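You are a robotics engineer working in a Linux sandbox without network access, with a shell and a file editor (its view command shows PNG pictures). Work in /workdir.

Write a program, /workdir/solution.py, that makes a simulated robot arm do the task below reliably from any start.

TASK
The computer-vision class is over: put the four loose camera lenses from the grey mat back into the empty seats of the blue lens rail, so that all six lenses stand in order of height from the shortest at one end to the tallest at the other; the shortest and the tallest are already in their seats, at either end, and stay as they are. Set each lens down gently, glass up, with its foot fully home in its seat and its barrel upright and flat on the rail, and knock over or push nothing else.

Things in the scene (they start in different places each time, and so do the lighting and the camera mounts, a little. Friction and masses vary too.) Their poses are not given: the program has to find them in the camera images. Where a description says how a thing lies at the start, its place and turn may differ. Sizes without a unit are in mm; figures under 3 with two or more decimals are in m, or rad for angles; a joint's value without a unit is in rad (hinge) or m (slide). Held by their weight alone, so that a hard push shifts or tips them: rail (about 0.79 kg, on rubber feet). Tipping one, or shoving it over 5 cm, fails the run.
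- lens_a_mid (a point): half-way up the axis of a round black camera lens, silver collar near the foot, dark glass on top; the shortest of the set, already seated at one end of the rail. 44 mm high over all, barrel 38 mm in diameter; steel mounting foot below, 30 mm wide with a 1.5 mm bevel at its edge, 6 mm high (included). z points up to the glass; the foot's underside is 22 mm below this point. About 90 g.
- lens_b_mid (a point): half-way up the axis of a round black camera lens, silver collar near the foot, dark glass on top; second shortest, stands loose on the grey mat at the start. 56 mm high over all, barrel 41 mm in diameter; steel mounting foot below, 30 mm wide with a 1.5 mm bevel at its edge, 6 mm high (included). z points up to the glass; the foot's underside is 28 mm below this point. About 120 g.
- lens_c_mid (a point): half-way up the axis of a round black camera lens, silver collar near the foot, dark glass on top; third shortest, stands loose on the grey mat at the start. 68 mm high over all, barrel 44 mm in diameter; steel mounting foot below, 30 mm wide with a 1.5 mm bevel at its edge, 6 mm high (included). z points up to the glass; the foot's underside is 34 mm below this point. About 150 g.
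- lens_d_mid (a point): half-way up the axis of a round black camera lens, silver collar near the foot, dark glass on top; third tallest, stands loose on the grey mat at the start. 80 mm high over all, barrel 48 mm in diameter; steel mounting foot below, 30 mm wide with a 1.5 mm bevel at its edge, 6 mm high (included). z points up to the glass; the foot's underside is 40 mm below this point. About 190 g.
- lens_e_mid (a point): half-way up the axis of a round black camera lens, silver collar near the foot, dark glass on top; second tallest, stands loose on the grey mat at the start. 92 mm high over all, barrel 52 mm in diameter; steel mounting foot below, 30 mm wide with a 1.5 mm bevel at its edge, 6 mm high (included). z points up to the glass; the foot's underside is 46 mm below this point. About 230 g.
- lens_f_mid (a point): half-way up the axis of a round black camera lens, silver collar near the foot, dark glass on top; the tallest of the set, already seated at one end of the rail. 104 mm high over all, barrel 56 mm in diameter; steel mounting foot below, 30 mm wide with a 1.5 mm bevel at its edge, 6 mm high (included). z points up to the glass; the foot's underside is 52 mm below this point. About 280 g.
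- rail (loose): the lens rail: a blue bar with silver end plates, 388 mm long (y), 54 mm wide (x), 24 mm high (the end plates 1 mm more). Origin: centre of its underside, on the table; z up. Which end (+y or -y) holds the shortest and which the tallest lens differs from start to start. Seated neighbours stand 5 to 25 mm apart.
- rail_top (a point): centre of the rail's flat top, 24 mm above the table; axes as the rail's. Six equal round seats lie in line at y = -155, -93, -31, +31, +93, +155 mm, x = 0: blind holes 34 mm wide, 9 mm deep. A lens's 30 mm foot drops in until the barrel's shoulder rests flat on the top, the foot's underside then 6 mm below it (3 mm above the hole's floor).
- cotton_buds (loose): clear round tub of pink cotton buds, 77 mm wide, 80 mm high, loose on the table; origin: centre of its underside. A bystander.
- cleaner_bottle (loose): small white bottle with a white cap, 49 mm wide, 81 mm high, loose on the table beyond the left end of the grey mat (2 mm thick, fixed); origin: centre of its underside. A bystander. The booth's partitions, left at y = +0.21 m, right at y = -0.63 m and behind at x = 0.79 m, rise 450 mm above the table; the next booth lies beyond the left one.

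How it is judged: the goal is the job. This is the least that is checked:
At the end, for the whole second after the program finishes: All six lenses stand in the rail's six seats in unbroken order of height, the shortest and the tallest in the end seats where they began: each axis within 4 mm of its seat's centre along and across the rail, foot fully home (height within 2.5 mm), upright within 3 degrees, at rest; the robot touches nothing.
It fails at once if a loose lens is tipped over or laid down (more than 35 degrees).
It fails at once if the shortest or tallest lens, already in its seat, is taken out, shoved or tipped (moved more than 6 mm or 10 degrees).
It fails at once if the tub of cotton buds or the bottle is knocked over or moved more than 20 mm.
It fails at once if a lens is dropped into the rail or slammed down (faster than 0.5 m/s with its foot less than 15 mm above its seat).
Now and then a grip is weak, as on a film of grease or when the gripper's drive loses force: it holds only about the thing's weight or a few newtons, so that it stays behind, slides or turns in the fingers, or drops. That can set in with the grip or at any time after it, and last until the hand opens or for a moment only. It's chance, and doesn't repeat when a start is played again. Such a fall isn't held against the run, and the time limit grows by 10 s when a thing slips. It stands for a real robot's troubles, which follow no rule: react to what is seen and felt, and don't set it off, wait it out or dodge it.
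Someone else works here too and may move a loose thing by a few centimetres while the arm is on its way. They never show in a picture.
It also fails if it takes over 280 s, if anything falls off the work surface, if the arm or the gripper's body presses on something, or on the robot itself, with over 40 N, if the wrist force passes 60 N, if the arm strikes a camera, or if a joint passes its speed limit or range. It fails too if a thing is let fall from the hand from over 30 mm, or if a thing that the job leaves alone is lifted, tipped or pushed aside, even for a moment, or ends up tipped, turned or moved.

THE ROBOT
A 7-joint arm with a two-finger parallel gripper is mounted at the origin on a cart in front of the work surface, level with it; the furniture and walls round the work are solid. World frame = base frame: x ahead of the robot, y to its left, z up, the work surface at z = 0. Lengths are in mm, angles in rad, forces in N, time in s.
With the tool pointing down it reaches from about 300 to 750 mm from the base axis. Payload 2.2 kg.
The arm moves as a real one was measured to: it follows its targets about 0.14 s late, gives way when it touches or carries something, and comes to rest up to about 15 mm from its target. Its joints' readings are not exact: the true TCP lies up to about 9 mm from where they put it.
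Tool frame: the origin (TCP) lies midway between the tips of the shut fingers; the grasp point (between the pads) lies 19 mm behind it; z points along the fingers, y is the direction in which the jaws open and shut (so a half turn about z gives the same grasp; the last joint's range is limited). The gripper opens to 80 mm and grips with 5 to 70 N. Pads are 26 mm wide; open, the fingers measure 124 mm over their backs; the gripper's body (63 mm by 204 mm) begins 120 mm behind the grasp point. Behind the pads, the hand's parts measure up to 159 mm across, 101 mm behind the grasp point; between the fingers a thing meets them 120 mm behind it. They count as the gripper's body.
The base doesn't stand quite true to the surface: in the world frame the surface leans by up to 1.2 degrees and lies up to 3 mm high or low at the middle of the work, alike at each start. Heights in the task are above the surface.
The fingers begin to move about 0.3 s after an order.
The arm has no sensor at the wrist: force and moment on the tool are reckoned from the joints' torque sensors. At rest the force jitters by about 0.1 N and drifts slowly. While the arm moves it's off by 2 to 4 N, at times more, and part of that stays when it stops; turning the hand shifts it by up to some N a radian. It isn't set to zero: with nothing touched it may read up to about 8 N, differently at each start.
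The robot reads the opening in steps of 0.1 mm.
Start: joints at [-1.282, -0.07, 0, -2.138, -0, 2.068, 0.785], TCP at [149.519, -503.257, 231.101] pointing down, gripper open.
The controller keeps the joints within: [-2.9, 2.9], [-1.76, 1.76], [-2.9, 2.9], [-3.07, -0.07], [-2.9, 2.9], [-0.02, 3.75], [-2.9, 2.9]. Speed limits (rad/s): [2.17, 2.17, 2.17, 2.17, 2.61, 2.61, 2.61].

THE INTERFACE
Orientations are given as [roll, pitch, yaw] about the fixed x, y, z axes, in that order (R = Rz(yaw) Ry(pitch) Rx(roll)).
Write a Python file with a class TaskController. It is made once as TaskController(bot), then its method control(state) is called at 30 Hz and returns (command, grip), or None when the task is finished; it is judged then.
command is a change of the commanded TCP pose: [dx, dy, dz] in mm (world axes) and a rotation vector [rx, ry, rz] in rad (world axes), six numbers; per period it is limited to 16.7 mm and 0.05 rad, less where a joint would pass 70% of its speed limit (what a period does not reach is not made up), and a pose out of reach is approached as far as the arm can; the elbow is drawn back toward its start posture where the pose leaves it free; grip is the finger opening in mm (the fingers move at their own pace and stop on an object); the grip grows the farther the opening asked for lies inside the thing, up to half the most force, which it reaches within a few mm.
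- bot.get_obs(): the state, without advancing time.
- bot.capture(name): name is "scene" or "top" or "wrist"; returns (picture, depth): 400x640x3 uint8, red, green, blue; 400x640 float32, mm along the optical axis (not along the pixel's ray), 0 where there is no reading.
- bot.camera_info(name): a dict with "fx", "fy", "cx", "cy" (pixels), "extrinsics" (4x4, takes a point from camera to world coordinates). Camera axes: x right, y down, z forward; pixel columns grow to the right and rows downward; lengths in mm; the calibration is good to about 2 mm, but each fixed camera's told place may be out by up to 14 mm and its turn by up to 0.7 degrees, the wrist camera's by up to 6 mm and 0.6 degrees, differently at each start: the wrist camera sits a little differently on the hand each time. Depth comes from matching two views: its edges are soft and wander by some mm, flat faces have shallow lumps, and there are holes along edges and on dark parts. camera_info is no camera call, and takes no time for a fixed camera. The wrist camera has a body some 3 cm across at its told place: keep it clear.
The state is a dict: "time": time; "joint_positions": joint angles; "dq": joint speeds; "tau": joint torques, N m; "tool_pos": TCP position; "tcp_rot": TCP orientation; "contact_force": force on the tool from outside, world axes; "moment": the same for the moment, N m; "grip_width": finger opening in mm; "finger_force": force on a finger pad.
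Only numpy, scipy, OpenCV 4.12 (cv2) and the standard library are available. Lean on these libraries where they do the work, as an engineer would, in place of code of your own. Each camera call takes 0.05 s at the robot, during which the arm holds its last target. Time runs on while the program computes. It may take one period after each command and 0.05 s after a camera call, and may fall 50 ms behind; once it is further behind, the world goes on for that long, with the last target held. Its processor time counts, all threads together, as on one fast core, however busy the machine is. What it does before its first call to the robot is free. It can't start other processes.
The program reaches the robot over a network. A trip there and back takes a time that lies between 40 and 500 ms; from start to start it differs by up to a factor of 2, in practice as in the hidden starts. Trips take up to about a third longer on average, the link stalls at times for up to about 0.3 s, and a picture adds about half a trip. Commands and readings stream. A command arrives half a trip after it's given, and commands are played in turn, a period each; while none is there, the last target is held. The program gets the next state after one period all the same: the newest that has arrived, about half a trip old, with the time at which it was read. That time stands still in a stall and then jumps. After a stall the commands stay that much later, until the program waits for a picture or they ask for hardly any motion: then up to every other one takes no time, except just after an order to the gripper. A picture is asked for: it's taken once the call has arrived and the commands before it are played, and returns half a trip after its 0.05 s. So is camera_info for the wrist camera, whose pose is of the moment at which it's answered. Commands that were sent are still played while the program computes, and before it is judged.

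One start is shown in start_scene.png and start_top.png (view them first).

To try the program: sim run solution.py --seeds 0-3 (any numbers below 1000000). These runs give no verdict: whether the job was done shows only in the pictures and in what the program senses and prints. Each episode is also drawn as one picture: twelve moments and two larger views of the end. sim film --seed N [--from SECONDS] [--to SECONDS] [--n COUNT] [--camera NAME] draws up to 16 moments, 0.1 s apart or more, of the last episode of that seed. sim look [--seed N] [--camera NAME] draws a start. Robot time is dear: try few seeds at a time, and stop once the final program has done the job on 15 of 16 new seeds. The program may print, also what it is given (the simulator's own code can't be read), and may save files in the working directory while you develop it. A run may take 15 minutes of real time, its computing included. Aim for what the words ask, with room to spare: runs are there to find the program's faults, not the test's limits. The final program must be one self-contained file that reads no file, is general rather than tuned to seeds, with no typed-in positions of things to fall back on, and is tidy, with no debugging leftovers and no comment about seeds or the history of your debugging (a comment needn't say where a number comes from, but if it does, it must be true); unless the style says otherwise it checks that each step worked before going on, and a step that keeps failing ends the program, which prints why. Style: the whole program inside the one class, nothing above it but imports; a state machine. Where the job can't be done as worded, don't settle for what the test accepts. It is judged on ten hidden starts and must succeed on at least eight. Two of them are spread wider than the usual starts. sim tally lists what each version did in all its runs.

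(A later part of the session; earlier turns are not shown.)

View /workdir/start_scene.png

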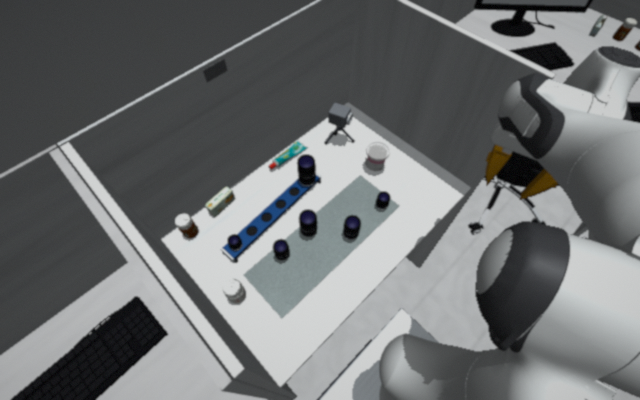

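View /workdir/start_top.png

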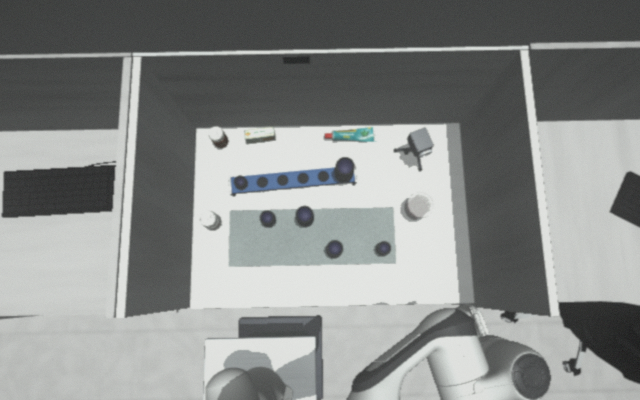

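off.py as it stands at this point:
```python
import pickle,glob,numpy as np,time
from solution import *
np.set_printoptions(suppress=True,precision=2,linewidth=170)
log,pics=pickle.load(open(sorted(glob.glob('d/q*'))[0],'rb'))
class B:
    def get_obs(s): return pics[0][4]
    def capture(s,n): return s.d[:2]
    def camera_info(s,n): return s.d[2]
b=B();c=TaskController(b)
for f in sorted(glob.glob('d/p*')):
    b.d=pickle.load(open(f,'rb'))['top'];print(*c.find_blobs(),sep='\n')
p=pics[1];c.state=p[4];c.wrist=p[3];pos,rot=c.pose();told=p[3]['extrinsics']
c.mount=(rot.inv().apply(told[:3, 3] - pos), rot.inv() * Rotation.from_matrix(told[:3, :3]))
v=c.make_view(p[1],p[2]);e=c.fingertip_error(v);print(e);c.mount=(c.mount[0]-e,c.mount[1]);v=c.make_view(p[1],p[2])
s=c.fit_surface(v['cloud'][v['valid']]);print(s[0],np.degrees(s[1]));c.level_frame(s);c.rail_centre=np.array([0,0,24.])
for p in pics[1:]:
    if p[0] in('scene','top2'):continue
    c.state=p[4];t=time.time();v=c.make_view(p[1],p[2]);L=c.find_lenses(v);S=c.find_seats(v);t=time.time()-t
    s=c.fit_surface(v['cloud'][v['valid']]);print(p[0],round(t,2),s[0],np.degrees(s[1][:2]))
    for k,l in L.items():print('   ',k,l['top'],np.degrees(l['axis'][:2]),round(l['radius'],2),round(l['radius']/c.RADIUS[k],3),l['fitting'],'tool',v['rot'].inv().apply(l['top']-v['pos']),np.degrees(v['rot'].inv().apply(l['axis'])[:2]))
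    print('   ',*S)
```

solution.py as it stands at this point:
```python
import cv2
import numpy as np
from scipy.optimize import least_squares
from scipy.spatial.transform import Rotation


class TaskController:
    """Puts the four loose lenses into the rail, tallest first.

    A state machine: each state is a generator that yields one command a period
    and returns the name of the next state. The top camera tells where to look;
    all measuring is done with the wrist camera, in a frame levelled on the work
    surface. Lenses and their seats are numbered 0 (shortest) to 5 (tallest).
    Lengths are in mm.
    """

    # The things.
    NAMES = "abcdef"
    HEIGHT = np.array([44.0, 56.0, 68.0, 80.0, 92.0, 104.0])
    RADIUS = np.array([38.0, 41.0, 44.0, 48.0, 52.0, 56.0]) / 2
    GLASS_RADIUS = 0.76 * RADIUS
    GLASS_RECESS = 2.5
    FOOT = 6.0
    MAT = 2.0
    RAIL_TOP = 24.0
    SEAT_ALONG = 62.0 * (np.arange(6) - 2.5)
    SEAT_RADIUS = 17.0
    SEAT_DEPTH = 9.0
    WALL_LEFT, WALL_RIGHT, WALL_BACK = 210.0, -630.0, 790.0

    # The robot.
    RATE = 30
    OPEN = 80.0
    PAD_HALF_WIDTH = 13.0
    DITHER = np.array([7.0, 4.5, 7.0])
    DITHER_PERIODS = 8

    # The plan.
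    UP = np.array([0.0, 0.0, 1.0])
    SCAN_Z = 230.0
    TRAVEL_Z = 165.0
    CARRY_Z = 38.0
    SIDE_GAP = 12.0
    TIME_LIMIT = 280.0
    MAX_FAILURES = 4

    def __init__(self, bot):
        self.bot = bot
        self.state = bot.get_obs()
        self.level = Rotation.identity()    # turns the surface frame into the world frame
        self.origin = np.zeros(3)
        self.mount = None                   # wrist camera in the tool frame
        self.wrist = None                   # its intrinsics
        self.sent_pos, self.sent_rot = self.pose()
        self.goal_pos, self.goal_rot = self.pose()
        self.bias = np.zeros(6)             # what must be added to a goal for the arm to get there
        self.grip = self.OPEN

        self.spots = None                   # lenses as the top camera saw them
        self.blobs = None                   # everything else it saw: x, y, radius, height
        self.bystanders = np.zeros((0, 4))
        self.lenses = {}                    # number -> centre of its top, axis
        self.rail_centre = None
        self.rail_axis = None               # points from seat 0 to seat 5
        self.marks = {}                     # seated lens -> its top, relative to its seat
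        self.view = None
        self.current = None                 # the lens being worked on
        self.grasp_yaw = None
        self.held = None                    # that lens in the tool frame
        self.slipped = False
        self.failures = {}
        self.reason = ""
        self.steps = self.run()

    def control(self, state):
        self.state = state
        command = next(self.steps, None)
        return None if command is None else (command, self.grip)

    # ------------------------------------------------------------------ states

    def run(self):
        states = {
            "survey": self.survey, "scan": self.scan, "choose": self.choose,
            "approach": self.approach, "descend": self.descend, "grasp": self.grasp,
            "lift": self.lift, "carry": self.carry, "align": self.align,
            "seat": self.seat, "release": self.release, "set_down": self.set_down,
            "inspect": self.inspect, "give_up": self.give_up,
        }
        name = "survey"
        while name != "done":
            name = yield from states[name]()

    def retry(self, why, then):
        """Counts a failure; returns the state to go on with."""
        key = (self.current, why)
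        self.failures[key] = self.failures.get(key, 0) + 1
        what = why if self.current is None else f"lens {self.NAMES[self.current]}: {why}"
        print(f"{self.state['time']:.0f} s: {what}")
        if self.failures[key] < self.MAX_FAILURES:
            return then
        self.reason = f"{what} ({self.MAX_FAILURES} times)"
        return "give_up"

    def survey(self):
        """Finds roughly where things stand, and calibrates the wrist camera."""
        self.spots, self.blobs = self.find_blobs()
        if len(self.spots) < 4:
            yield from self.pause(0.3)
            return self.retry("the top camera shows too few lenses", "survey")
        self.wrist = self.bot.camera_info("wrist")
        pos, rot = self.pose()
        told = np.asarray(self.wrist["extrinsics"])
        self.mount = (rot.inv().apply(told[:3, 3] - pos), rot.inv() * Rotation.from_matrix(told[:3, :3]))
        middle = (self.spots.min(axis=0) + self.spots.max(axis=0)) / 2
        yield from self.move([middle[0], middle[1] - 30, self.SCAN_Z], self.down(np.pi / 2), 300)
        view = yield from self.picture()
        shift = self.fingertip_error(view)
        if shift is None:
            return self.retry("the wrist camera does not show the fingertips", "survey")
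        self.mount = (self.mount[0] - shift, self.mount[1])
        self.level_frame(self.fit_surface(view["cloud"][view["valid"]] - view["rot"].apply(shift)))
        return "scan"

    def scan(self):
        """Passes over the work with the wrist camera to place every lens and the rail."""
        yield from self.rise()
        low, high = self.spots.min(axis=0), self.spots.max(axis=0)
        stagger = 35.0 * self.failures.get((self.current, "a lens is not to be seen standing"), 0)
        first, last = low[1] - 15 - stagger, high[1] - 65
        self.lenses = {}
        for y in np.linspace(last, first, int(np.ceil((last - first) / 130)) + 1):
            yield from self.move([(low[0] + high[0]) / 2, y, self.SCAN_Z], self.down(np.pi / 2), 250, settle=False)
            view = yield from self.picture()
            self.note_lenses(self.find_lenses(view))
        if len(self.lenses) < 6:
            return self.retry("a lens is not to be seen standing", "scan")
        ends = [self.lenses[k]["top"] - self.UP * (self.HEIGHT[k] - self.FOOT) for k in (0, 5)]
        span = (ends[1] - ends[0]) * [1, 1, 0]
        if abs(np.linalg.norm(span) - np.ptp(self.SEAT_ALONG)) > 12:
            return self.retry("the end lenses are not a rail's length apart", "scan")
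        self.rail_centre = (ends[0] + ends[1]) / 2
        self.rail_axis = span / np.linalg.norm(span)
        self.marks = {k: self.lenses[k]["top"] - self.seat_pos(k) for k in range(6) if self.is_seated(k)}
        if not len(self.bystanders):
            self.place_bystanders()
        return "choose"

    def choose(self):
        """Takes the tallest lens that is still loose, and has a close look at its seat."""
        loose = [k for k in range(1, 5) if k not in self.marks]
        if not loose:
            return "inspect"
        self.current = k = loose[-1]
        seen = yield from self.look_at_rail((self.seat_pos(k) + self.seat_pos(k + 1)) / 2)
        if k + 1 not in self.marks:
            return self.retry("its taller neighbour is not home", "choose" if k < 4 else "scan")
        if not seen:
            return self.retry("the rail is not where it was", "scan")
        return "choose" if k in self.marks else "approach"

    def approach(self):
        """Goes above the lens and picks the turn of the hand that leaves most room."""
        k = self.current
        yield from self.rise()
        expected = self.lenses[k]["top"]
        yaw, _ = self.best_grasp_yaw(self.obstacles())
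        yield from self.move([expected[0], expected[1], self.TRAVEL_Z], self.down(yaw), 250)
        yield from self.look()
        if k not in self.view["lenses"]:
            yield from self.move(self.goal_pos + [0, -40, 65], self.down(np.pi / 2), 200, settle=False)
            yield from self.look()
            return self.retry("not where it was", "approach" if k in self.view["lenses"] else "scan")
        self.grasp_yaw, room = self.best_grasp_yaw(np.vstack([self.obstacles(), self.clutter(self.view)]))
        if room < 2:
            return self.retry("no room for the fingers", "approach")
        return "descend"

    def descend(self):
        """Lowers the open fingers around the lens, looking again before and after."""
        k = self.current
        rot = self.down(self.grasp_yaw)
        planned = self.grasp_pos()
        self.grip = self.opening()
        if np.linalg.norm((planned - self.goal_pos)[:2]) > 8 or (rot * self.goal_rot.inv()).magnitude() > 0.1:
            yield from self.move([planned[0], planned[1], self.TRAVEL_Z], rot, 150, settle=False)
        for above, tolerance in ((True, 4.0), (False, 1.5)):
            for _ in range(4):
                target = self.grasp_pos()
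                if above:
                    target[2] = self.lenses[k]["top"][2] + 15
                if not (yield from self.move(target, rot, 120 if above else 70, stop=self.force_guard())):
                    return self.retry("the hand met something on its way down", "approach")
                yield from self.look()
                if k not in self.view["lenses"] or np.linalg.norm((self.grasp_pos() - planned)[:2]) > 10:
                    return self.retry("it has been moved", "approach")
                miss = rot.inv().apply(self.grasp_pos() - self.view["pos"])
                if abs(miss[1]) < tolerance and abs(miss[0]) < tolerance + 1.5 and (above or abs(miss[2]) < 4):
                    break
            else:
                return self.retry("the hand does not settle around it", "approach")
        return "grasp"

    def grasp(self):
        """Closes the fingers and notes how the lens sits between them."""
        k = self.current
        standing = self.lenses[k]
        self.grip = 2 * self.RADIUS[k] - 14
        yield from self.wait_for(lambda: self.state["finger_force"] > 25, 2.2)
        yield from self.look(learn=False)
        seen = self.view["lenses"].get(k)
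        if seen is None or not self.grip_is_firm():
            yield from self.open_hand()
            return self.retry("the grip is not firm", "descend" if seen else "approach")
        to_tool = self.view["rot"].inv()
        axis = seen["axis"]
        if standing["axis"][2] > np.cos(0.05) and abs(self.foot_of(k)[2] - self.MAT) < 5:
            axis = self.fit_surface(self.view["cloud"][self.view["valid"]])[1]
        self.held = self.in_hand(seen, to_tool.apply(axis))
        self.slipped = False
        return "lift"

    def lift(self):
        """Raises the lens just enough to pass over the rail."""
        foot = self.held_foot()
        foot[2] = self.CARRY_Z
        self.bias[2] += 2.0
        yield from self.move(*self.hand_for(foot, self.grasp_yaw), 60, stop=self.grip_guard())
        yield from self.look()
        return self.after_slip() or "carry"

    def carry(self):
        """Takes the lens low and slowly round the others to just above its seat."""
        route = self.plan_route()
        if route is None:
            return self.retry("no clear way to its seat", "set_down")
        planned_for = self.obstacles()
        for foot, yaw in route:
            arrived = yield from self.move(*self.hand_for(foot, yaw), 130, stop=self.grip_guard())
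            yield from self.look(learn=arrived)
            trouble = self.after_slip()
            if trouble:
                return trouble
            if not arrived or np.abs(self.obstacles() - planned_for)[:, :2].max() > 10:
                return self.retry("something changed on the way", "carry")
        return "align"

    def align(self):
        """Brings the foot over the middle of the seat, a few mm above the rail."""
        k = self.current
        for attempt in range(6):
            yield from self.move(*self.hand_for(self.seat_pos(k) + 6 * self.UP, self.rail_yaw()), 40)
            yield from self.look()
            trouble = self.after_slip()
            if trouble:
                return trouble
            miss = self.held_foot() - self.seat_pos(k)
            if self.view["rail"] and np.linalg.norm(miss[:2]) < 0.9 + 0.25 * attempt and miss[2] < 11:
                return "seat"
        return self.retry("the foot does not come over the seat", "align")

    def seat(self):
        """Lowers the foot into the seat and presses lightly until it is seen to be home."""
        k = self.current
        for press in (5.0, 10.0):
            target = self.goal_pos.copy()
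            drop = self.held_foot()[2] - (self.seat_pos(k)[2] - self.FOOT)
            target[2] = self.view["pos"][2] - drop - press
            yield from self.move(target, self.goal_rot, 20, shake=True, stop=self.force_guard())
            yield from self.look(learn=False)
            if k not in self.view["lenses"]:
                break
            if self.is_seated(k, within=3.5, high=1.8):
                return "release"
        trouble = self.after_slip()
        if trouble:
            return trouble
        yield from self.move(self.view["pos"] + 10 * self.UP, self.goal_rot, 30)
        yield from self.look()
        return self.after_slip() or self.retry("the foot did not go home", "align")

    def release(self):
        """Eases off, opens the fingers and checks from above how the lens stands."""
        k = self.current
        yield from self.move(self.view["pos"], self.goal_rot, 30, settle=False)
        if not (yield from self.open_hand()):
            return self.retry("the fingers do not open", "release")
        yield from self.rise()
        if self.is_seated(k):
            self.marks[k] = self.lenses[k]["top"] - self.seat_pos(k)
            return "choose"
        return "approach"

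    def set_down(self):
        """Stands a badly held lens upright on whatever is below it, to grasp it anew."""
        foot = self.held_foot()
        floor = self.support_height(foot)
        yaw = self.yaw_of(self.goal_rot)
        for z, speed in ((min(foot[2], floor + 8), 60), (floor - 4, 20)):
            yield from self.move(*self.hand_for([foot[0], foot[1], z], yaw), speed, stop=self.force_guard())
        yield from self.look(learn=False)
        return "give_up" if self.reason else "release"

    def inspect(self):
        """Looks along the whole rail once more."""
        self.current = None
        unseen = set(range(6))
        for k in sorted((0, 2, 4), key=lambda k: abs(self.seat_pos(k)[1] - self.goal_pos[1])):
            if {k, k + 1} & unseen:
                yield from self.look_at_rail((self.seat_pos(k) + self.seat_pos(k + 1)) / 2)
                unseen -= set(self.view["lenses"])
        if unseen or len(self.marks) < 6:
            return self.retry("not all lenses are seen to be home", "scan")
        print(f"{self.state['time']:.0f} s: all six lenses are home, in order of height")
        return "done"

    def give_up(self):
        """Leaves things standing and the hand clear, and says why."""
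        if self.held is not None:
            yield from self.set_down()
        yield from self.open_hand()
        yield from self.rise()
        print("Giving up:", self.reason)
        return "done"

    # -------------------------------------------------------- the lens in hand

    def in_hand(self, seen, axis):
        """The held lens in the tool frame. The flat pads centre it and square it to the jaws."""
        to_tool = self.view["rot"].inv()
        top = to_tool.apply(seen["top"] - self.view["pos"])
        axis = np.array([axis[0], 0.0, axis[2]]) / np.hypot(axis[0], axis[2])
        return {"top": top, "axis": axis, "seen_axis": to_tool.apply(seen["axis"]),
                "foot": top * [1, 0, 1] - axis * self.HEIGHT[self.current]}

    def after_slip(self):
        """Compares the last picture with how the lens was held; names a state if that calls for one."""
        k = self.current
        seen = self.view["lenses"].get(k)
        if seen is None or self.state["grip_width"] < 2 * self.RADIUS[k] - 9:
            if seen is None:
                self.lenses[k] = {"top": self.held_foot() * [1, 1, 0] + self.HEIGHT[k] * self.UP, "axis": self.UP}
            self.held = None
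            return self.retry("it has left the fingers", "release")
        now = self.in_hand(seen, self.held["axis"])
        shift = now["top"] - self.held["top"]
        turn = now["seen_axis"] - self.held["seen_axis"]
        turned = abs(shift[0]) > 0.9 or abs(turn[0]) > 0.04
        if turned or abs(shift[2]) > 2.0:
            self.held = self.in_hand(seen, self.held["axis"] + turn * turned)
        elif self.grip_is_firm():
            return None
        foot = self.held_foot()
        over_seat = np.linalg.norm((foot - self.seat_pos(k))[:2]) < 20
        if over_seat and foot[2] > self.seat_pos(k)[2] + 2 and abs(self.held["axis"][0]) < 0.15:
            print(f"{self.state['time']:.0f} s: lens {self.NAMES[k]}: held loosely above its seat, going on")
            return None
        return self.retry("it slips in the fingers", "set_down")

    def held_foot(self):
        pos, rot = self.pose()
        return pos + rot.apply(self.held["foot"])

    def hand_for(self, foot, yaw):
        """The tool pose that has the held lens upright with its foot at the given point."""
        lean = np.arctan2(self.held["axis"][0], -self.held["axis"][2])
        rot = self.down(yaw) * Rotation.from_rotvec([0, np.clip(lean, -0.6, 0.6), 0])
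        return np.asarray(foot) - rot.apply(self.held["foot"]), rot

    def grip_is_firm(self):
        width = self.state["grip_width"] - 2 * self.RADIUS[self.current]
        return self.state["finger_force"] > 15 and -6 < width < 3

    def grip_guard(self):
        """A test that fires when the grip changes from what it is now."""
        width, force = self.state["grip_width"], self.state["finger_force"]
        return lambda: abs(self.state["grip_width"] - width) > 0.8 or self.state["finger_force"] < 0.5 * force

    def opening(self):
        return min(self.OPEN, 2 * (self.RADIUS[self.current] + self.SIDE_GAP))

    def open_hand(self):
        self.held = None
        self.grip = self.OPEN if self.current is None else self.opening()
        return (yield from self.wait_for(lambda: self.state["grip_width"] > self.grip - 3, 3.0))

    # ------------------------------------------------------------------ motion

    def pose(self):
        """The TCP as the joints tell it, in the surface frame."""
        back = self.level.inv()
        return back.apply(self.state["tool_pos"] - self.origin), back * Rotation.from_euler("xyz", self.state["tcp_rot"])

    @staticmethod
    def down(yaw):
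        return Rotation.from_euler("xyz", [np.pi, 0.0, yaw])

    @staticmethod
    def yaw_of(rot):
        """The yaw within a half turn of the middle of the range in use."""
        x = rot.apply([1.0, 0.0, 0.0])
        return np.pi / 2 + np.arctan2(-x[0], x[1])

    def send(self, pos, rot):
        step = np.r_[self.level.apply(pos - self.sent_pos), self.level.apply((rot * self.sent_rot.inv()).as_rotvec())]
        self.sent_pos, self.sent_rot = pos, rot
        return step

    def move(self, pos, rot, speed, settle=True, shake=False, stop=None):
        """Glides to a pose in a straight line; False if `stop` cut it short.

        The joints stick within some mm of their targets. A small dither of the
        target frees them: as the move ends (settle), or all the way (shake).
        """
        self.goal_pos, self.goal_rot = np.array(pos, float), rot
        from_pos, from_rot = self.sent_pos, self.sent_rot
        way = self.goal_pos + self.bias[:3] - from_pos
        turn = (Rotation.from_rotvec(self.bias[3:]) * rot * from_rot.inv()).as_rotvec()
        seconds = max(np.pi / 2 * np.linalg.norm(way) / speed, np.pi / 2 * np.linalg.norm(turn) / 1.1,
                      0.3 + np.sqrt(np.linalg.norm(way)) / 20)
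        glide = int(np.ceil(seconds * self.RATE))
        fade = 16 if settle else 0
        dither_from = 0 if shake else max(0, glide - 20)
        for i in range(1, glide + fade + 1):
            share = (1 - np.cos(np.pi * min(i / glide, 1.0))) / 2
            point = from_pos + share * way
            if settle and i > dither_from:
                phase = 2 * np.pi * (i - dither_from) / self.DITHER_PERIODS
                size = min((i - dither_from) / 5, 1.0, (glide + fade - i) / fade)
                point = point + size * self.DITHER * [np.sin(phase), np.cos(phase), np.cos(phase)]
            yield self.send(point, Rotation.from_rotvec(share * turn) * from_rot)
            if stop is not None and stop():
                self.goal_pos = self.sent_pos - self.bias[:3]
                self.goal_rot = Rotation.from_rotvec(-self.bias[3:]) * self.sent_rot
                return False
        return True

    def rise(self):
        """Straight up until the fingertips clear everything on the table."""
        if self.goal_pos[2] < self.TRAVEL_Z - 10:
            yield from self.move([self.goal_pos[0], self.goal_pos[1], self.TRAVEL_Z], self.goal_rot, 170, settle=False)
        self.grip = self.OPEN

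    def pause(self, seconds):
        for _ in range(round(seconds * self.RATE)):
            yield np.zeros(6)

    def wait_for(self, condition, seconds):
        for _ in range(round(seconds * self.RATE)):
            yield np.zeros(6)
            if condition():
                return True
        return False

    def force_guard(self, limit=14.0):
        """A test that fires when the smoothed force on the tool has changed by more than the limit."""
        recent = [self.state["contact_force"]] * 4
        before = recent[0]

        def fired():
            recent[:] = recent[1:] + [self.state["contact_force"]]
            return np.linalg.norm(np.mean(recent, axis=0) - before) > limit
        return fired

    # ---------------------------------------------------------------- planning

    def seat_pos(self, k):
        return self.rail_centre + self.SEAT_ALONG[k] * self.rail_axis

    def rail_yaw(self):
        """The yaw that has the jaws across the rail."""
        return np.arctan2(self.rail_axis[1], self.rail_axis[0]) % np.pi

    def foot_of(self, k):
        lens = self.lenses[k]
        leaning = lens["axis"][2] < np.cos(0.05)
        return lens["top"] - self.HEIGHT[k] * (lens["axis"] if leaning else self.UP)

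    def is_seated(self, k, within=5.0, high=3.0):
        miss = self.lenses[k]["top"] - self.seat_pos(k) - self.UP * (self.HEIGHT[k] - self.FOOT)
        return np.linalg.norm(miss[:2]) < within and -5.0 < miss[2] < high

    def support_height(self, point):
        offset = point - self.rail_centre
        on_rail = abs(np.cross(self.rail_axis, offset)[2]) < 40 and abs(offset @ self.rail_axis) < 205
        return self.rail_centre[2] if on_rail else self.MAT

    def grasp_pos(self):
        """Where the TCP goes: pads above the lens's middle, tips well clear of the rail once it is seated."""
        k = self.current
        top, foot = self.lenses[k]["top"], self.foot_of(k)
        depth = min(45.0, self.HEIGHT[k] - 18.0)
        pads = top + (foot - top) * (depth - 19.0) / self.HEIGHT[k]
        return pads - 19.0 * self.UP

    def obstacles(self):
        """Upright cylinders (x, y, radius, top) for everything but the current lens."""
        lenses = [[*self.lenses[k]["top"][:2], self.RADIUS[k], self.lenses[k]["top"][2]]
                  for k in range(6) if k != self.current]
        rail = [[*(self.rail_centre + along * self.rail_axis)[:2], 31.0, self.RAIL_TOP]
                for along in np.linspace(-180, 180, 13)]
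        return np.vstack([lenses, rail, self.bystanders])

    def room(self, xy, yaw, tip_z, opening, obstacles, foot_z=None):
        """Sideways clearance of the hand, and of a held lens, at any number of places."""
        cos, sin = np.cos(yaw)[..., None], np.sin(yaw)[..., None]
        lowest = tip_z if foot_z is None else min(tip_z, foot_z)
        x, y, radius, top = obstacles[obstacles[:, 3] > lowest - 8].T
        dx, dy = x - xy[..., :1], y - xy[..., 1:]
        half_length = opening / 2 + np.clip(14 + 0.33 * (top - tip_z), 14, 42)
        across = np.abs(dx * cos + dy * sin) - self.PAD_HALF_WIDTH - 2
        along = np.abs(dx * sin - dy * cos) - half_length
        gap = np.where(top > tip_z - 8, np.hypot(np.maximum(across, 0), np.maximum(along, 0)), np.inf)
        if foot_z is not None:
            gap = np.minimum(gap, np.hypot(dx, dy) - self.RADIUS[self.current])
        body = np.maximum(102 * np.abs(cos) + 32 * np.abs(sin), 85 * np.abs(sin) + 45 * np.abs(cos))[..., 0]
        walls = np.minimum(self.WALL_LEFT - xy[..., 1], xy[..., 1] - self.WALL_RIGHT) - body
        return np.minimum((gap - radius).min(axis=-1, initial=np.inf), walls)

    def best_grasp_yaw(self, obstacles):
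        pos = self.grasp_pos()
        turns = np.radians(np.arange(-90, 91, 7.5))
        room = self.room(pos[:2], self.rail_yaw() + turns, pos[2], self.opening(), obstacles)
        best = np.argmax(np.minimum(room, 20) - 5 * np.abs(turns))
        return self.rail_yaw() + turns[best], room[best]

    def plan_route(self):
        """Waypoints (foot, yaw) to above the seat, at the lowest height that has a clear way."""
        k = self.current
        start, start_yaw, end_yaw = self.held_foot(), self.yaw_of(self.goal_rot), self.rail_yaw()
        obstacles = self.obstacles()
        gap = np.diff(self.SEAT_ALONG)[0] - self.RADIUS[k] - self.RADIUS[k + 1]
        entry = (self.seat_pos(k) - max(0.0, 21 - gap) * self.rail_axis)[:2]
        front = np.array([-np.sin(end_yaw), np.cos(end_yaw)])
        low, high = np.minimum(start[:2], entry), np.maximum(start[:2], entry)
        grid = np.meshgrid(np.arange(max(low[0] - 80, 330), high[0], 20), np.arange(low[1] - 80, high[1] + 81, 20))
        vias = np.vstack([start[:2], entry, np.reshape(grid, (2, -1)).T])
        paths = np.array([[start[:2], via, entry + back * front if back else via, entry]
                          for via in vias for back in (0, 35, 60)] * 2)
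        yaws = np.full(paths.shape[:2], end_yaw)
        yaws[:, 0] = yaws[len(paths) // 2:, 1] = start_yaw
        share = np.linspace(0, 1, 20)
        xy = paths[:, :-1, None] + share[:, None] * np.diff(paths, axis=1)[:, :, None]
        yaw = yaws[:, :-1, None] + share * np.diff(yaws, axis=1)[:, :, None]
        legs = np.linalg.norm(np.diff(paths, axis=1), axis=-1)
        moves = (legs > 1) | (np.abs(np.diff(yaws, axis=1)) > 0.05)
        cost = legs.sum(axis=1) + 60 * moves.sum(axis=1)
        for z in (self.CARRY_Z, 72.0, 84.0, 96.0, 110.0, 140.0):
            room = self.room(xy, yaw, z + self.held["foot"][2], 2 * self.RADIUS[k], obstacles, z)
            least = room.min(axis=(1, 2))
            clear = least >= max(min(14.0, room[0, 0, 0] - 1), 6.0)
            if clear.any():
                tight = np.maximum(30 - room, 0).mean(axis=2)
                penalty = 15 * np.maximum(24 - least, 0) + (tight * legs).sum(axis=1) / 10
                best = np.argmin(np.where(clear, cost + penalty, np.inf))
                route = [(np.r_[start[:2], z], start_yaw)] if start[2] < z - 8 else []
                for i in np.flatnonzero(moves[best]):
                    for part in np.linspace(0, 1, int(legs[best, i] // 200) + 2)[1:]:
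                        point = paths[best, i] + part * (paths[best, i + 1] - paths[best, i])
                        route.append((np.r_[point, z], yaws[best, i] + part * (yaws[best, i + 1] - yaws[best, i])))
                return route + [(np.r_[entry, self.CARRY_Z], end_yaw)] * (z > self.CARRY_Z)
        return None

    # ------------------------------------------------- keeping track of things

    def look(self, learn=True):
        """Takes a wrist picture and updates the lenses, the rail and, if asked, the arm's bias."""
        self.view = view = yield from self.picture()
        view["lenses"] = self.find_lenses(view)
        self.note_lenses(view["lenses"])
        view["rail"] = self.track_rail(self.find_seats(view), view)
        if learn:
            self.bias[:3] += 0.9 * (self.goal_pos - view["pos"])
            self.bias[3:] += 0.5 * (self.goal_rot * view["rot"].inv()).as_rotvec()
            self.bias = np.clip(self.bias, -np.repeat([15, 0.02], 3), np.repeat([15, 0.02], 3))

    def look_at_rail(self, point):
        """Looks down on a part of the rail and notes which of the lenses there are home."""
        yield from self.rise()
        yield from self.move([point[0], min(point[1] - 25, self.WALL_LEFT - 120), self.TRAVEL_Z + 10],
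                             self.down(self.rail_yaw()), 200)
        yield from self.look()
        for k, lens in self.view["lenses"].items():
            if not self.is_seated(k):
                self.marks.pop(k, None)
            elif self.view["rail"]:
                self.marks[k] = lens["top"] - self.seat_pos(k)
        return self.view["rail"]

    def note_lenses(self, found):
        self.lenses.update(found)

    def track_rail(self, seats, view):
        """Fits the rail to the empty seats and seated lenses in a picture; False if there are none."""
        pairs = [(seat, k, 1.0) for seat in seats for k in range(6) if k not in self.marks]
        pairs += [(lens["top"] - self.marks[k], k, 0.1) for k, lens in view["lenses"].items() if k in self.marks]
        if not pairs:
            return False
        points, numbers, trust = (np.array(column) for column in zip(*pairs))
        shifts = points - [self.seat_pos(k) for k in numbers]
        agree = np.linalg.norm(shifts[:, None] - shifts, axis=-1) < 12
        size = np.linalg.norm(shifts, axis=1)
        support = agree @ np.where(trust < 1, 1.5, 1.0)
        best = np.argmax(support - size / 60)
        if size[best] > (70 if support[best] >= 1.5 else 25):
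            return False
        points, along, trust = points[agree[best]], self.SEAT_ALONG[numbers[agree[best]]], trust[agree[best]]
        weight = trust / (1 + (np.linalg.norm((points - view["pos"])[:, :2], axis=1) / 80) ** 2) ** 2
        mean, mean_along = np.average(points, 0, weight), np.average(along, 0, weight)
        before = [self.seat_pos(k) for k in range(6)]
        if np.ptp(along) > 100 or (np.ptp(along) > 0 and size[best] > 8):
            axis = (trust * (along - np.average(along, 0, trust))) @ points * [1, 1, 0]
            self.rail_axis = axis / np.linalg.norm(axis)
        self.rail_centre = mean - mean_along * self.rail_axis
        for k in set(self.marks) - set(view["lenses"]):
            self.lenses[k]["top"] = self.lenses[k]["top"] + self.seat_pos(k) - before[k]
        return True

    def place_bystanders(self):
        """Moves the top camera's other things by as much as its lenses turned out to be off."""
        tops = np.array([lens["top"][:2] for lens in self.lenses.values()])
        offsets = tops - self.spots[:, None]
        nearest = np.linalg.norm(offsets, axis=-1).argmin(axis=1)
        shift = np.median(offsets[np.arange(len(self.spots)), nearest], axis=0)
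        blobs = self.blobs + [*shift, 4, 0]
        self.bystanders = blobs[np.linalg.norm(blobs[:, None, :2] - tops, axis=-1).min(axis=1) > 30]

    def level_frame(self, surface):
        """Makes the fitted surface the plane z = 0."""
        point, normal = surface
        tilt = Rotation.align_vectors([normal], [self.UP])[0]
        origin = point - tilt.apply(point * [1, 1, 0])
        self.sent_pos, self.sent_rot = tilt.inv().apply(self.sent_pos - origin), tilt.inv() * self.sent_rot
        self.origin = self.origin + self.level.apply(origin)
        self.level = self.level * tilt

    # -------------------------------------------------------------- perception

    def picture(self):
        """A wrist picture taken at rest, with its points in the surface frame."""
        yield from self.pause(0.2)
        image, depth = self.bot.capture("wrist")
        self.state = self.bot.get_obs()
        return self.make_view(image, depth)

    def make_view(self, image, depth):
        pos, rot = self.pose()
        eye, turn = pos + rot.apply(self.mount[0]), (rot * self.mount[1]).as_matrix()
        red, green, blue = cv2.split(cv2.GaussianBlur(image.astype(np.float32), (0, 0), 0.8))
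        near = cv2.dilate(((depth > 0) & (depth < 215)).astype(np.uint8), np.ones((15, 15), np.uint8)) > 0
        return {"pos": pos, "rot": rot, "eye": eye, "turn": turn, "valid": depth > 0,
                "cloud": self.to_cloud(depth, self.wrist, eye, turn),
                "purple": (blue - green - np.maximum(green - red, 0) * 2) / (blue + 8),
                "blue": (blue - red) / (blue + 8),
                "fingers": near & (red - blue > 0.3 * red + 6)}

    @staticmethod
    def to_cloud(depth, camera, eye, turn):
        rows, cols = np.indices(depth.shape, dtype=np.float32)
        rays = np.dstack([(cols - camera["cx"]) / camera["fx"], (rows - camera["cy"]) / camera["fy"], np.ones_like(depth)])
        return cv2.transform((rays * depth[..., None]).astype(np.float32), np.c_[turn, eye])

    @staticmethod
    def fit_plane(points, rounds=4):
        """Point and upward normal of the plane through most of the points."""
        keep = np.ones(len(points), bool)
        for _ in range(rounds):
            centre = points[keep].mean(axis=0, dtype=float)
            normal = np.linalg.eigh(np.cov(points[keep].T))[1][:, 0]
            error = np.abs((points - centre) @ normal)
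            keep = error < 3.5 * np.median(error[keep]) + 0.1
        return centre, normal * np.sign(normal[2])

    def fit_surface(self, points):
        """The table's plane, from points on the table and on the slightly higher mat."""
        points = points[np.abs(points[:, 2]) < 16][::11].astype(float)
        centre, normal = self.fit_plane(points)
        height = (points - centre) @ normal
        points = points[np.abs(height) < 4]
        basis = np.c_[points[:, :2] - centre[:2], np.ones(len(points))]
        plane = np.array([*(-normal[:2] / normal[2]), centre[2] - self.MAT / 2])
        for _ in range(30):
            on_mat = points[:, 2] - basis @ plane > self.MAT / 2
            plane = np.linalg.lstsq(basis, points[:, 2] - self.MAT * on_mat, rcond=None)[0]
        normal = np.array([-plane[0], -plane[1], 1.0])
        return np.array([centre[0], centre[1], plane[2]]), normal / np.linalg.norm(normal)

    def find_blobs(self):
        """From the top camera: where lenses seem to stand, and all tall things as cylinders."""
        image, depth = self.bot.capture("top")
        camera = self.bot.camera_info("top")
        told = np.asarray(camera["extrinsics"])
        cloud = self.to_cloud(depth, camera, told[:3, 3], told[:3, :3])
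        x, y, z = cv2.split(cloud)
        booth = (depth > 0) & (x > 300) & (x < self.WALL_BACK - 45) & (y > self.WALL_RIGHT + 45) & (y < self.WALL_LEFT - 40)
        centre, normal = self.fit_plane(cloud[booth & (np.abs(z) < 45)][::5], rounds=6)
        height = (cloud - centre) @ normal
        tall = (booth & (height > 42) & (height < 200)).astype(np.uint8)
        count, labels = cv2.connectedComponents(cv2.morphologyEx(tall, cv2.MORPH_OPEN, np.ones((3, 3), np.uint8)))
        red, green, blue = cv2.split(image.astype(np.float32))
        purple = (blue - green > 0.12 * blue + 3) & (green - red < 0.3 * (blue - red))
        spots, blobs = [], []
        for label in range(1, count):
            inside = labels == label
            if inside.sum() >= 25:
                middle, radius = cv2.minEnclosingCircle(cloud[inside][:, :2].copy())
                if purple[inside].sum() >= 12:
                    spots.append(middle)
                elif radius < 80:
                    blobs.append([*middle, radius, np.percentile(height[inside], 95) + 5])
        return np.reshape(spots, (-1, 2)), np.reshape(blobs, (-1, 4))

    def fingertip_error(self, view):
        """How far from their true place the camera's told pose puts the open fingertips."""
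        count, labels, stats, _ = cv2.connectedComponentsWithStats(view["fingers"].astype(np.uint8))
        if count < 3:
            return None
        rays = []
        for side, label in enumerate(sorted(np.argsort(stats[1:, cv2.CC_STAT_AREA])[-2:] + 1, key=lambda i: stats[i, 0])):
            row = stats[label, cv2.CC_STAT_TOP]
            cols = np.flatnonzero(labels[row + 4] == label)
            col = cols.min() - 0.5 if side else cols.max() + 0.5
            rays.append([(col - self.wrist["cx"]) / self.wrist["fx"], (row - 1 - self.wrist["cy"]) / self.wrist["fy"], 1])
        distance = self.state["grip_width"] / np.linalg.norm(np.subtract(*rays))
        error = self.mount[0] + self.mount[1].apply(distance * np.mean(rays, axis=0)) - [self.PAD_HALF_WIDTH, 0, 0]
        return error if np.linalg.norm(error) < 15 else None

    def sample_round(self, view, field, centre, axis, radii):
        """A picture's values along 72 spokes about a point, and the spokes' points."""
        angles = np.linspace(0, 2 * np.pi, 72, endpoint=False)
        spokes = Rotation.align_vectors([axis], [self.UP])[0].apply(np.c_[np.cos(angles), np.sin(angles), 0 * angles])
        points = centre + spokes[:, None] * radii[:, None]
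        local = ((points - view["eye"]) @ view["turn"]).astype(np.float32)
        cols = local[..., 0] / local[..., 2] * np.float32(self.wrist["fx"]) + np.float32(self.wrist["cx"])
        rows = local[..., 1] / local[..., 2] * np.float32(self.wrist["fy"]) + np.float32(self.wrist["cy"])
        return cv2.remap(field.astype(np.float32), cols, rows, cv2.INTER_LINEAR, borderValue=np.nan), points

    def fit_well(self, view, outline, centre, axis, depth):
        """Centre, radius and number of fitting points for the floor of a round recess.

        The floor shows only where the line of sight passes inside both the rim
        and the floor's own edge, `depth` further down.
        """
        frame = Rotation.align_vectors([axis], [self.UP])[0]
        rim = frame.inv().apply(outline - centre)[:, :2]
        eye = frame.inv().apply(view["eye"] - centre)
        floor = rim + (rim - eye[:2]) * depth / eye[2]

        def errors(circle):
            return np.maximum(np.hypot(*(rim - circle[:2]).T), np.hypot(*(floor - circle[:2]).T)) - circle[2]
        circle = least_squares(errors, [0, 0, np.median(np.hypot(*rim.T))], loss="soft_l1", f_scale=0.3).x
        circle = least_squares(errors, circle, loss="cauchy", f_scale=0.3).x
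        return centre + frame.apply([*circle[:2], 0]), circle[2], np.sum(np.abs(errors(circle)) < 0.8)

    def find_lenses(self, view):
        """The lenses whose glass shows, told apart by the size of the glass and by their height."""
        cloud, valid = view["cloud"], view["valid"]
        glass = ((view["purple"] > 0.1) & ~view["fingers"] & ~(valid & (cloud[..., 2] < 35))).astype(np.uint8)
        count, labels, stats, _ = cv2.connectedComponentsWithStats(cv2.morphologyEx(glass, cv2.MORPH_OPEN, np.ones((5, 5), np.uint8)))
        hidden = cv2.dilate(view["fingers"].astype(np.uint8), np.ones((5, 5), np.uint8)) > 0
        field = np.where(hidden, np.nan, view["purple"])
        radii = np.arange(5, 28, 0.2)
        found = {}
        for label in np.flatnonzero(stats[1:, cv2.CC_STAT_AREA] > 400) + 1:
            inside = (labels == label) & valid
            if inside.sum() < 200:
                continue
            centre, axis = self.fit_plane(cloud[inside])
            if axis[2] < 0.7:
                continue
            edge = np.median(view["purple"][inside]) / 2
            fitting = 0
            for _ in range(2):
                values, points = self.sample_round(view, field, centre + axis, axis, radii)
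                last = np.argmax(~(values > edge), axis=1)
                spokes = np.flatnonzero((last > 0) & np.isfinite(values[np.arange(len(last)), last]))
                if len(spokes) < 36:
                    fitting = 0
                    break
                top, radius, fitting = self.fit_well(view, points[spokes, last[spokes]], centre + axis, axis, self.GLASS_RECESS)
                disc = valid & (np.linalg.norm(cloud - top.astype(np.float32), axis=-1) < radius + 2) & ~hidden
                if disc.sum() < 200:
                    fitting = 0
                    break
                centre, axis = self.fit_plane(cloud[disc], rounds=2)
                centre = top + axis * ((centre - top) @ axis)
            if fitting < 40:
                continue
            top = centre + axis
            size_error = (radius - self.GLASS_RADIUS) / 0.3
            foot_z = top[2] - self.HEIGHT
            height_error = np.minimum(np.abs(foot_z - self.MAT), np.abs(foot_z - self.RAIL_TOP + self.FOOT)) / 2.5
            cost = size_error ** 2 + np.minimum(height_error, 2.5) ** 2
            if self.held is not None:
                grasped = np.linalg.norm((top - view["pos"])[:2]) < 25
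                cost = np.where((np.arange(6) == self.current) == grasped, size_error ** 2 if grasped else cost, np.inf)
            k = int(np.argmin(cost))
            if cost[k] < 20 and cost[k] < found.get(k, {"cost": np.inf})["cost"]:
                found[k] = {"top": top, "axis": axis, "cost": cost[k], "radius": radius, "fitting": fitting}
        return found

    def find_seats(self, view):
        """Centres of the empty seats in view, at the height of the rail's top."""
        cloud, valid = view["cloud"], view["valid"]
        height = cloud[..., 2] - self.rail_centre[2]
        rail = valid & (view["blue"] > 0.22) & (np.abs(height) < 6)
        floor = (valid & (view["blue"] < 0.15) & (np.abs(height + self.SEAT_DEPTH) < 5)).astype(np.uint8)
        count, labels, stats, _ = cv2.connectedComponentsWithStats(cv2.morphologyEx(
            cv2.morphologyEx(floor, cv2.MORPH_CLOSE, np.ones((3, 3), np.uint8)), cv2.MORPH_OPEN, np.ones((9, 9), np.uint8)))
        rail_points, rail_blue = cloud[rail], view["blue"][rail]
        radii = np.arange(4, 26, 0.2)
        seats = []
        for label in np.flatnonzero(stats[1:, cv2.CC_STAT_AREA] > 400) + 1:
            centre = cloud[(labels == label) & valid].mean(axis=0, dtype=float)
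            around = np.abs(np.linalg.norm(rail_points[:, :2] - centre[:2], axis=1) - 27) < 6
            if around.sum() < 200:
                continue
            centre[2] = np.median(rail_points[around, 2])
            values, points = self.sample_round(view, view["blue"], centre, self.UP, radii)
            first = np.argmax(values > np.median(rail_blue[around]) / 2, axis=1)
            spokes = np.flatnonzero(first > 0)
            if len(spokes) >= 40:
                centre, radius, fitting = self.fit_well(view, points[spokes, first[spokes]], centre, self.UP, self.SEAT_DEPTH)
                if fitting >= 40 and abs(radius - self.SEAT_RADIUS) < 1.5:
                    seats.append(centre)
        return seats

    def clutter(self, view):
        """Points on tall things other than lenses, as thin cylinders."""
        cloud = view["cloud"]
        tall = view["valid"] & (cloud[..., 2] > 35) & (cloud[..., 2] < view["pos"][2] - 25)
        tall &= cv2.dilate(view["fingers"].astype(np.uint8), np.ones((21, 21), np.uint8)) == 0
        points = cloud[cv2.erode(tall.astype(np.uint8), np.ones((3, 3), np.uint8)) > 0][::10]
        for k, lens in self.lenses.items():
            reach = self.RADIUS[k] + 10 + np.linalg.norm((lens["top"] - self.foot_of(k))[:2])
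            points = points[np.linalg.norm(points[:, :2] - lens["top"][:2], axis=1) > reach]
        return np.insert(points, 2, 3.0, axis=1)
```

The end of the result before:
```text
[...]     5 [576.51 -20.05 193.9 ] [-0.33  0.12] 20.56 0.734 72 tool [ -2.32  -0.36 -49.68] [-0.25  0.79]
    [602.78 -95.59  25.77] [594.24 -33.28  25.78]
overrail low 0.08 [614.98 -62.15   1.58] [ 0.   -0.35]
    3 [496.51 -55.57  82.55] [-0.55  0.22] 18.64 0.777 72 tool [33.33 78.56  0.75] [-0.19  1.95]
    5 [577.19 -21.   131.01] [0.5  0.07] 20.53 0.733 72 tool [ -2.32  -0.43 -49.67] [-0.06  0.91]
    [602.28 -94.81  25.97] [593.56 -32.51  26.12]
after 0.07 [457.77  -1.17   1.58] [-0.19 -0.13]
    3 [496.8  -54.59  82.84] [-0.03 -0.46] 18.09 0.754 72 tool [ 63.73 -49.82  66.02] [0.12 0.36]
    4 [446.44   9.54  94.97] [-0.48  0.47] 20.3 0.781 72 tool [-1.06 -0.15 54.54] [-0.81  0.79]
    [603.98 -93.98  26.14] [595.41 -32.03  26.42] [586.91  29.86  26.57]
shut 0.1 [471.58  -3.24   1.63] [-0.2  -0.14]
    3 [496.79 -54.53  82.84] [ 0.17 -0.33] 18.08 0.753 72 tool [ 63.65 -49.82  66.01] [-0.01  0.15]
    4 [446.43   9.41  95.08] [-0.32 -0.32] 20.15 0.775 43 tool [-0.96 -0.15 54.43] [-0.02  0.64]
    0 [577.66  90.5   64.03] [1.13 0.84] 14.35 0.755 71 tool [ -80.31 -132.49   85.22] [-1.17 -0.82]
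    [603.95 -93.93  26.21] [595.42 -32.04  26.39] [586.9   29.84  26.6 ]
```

```bash
cd /workdir; python3 - <<'E'
s=open('solution.py').read()
s=s.replace("GLASS_RADIUS = 0.76 * RADIUS","GLASS_RADIUS = RADIUS - 5.9").replace("GLASS_RECESS = 2.5","GLASS_RECESS = 0.8")
s=s.replace("near & (red - blue > 0.3 * red + 6)","near & (red - blue > 0.12 * red + 8)")
open('solution.py','w').write(s)
E
cat >> off.py <<'E'
import cv2
rows=[]
for p in [(pickle.load(open(f,'rb'))['st'],)+pickle.load(open(f,'rb'))['wrist'] for f in sorted(glob.glob('d/p*'))]+[(p[4],p[1],p[2],p[3]) for p in pics[1:3]]:
    c=TaskController(b);c.state=p[0];c.wrist=p[3];pos,rot=c.pose();told=p[3]['extrinsics']
    c.mount=(rot.inv().apply(told[:3, 3] - pos), rot.inv() * Rotation.from_matrix(told[:3, :3]))
    v=c.make_view(p[1],p[2]);print(c.fingertip_error(v),c.state['grip_width'])
    W=rot.inv().apply(v['cloud'][(cv2.erode((v['fingers']&v['valid']).astype(np.uint8),np.ones((3,3)))>0)]-pos);W=W[(W[:,2]<-10)&(W[:,2]>-60)]
    print('  ',np.percentile(W[:,0],90),np.percentile(W[W[:,1]<0,1],99),np.percentile(W[W[:,1]>0,1],10))
    im=p[1][...,::-1].copy();e=cv2.morphologyEx(v['fingers'].astype(np.uint8),cv2.MORPH_GRADIENT,np.ones((2,2)))>0;im[e]=im[e]//2+np.uint8([0,127,0])
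    rows.append(cv2.resize(np.hstack([im[215:265,240:310],im[215:265,440:510]]),None,fx=6,fy=6,interpolation=0))
cv2.imwrite('o.png',np.vstack(rows))
E
OMP_NUM_THREADS=1 python3 off.py | tail -n +32
```

View /workdir/o.png

```text
 [ 476.42  164.5    24.71   88.41]]
[-2.2  -4.42 -0.55]
[ 482.69 -169.3     0.22] [-0.45  0.04 57.29]
over 0.14 [ 482.83 -169.3    -0.  ] [-0.    0.01]
    1 [ 389.57 -282.79   57.37] [-2.08 -0.42] 14.42 0.704 72 tool [107.92  61.02 200.31] [-0.34  2.11]
    5 [ 616.56 -220.86  121.86] [0.83 0.35] 22.61 0.808 72 tool [  47.61 -166.59  136.47] [-1.08 -0.81]
    2 [ 492.64 -192.73   69.4 ] [0.59 1.  ] 16.07 0.731 72 tool [ 18.82 -43.01 189.38] [-1.73 -0.57]
    3 [494.69 -58.78  81.46] [-0.33  0.8 ] 19.06 0.794 52 tool [-115.23  -46.5   179.04] [-1.54  0.35]
    4 [433.9   10.22  93.35] [0.32 0.25] 21.0 0.808 55 tool [-185.03   13.55  168.09] [-0.99 -0.29]
    [ 609.37 -159.19   24.65] [601.07 -97.15  24.71]
rail200 0.11 [553.99 -40.51   0.72] [-0.09  0.04]
    3 [496.49 -58.57  81.72] [-0.87 -0.28] 18.2 0.758 72 tool [ 32.86  76.4  115.54] [-0.14  1.53]
    0 [577.45  85.88  62.78] [ 0.43 -0.71] 13.49 0.71 72 tool [-110.72   -6.08  134.58] [0.3  0.23]
    [ 610.73 -160.1    25.36] [602.45 -98.11  25.41] [593.98 -35.9   25.25] [585.57  25.7   25.4 ]
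hover 0.1 [418.23  21.96   1.84] [-0.24 -0.19]
    3 [496.19 -55.44  82.97] [ 0.08 -0.33] 18.04 0.752 72 tool [ 85.75 -80.6   43.13] [-0.1  0.9]
    4 [435.75  13.27  95.18] [-0.12  0.17] 20.17 0.776 72 tool [ 16.33 -20.68  32.47] [-0.6  1.1]
    0 [576.6   89.3   64.54] [1.07 0.44] 13.81 0.727 50 tool [ -58.02 -162.81   61.23] [-0.86 -0.09]
    [603.45 -95.54  26.47] [595.16 -33.01  26.63] [586.69  28.89  26.89]
hover2 0.08 [439.37   0.93   1.71] [-0.21 -0.15]
    3 [496.06 -55.85  82.9 ] [ 0.09 -0.86] 17.98 0.749 72 tool [ 69.73 -59.24  36.06] [0.18 0.47]
    4 [435.82  12.27  95.12] [-0.54  0.62] 20.01 0.769 72 tool [ 2.38  2.12 25.24] [-1.29  1.11]
    [603.4  -95.23  26.25] [594.96 -33.28  26.47] [586.44  28.66  26.66]
down 0.1 [433.4  -27.81   2.02] [-0.21 -0.28]
    3 [495.64 -55.04  83.13] [ 0.15 -0.49] 17.88 0.745 72 tool [ 66.88 -52.79 -47.28] [0.24 0.68]
    4 [435.42  12.75  95.39] [-0.51  0.22] 20.07 0.772 72 tool [ -0.05   8.61 -58.35] [-0.47  1.35]
    [594.22 -32.33  26.84] [585.72  29.5   27.16]
closed 0.09 [431.36 -32.13   1.96] [-0.22 -0.27]
    3 [495.63 -55.06  83.14] [-0.   -0.44] 17.87 0.745 72 tool [ 66.94 -52.64 -47.28] [0.18 0.79]
    4 [444.18  12.69  95.44] [-0.13  0.14] 20.09 0.773 72 tool [ -0.08  -0.03 -58.55] [-0.4   0.92]
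    [594.27 -32.32  26.83] [585.76  29.51  27.13]
lifted 0.1 [461.49 -12.44   1.69] [-0.23 -0.14]
    3 [496.22 -56.1   82.84] [ 0.21 -0.78] 17.95 0.748 72 tool [ 70.24 -54.13  47.26] [0.15 0.77]
    4 [445.08  13.73 190.28] [-0.02 -0.27] 20.03 0.771 72 tool [ -0.05  -0.18 -58.5 ] [-0.37  1.01]
    [603.59 -95.45  26.19] [595.08 -33.57  26.46] [586.52  28.3   26.78]
overrail 0.08 [586.63 -63.04   1.34] [-0.02 -0.21]
    3 [496.61 -57.88  82.22] [-1.06  0.05] 18.22 0.759 72 tool [36.83 78.14 53.7 ] [-0.18  1.52]
    4 [576.22 -22.26 193.86] [-0.45  0.48] 20.09 0.773 72 tool [ -0.11  -0.1  -58.47] [-0.62  0.92]
    [602.3  -97.18  25.78] [593.77 -34.87  25.78]
overrail low 0.09 [614.8 -63.7   1.6] [-0.05 -0.29]
    3 [496.76 -57.34  82.51] [-1.02  0.34] 18.23 0.76 72 tool [35.12 78.43 -8.05] [-0.3   2.43]
    4 [576.99 -23.17 130.97] [0.43 0.46] 20.06 0.772 72 tool [ -0.13  -0.12 -58.46] [-0.44  0.98]
    [601.93 -96.38  25.99] [593.22 -34.08  26.14]
after 0.08 [457.24  -2.95   1.58] [-0.19 -0.13]
    3 [496.12 -56.25  82.83] [ 0.07 -0.41] 17.96 0.748 72 tool [ 65.34 -49.15  57.19] [0.08 0.25]
    4 [446.08   7.59  94.95] [-0.51  0.53] 20.03 0.77 72 tool [ 0.85  0.21 45.71] [-0.87  0.81]
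    [603.51 -95.62  26.14] [594.95 -33.67  26.42] [586.44  28.22  26.57]
shut 0.1 [471.11  -4.87   1.62] [-0.2  -0.14]
    3 [496.12 -56.21  82.83] [ 0.3  -0.28] 17.97 0.749 72 tool [ 65.28 -49.16  57.18] [-0.05  0.02]
    4 [446.04   7.62  95.04] [-0.4  -0.16] 20.02 0.77 42 tool [ 0.8   0.23 45.62] [-0.19  0.71]
    0 [576.78  88.38  63.98] [1.37 1.22] 13.84 0.728 72 tool [ -78.24 -131.61   76.42] [-1.54 -1.07]
    [603.48 -95.57  26.21] [594.95 -33.68  26.39] [586.43  28.21  26.6 ]
[-4.06  0.25 -1.87] 80.497
   8.107032933169341 -38.86897471833758 40.21949297055425
[-3.32  0.76 -2.74] 80.497
   9.260346642832898 -38.15265655869783 41.44896953949324
[-2.28 -4.41 -2.51] 80.497
   9.988041758395134 -44.08216413348188 35.65409840279358
[-2.2  -4.42 -0.55] 79.992
   9.903861657901865 -43.885767898735416 35.40154567427762
[-2.41 -4.86 -0.6 ] 79.992
   9.937518013800576 -43.81695899124551 35.39276548933371
```

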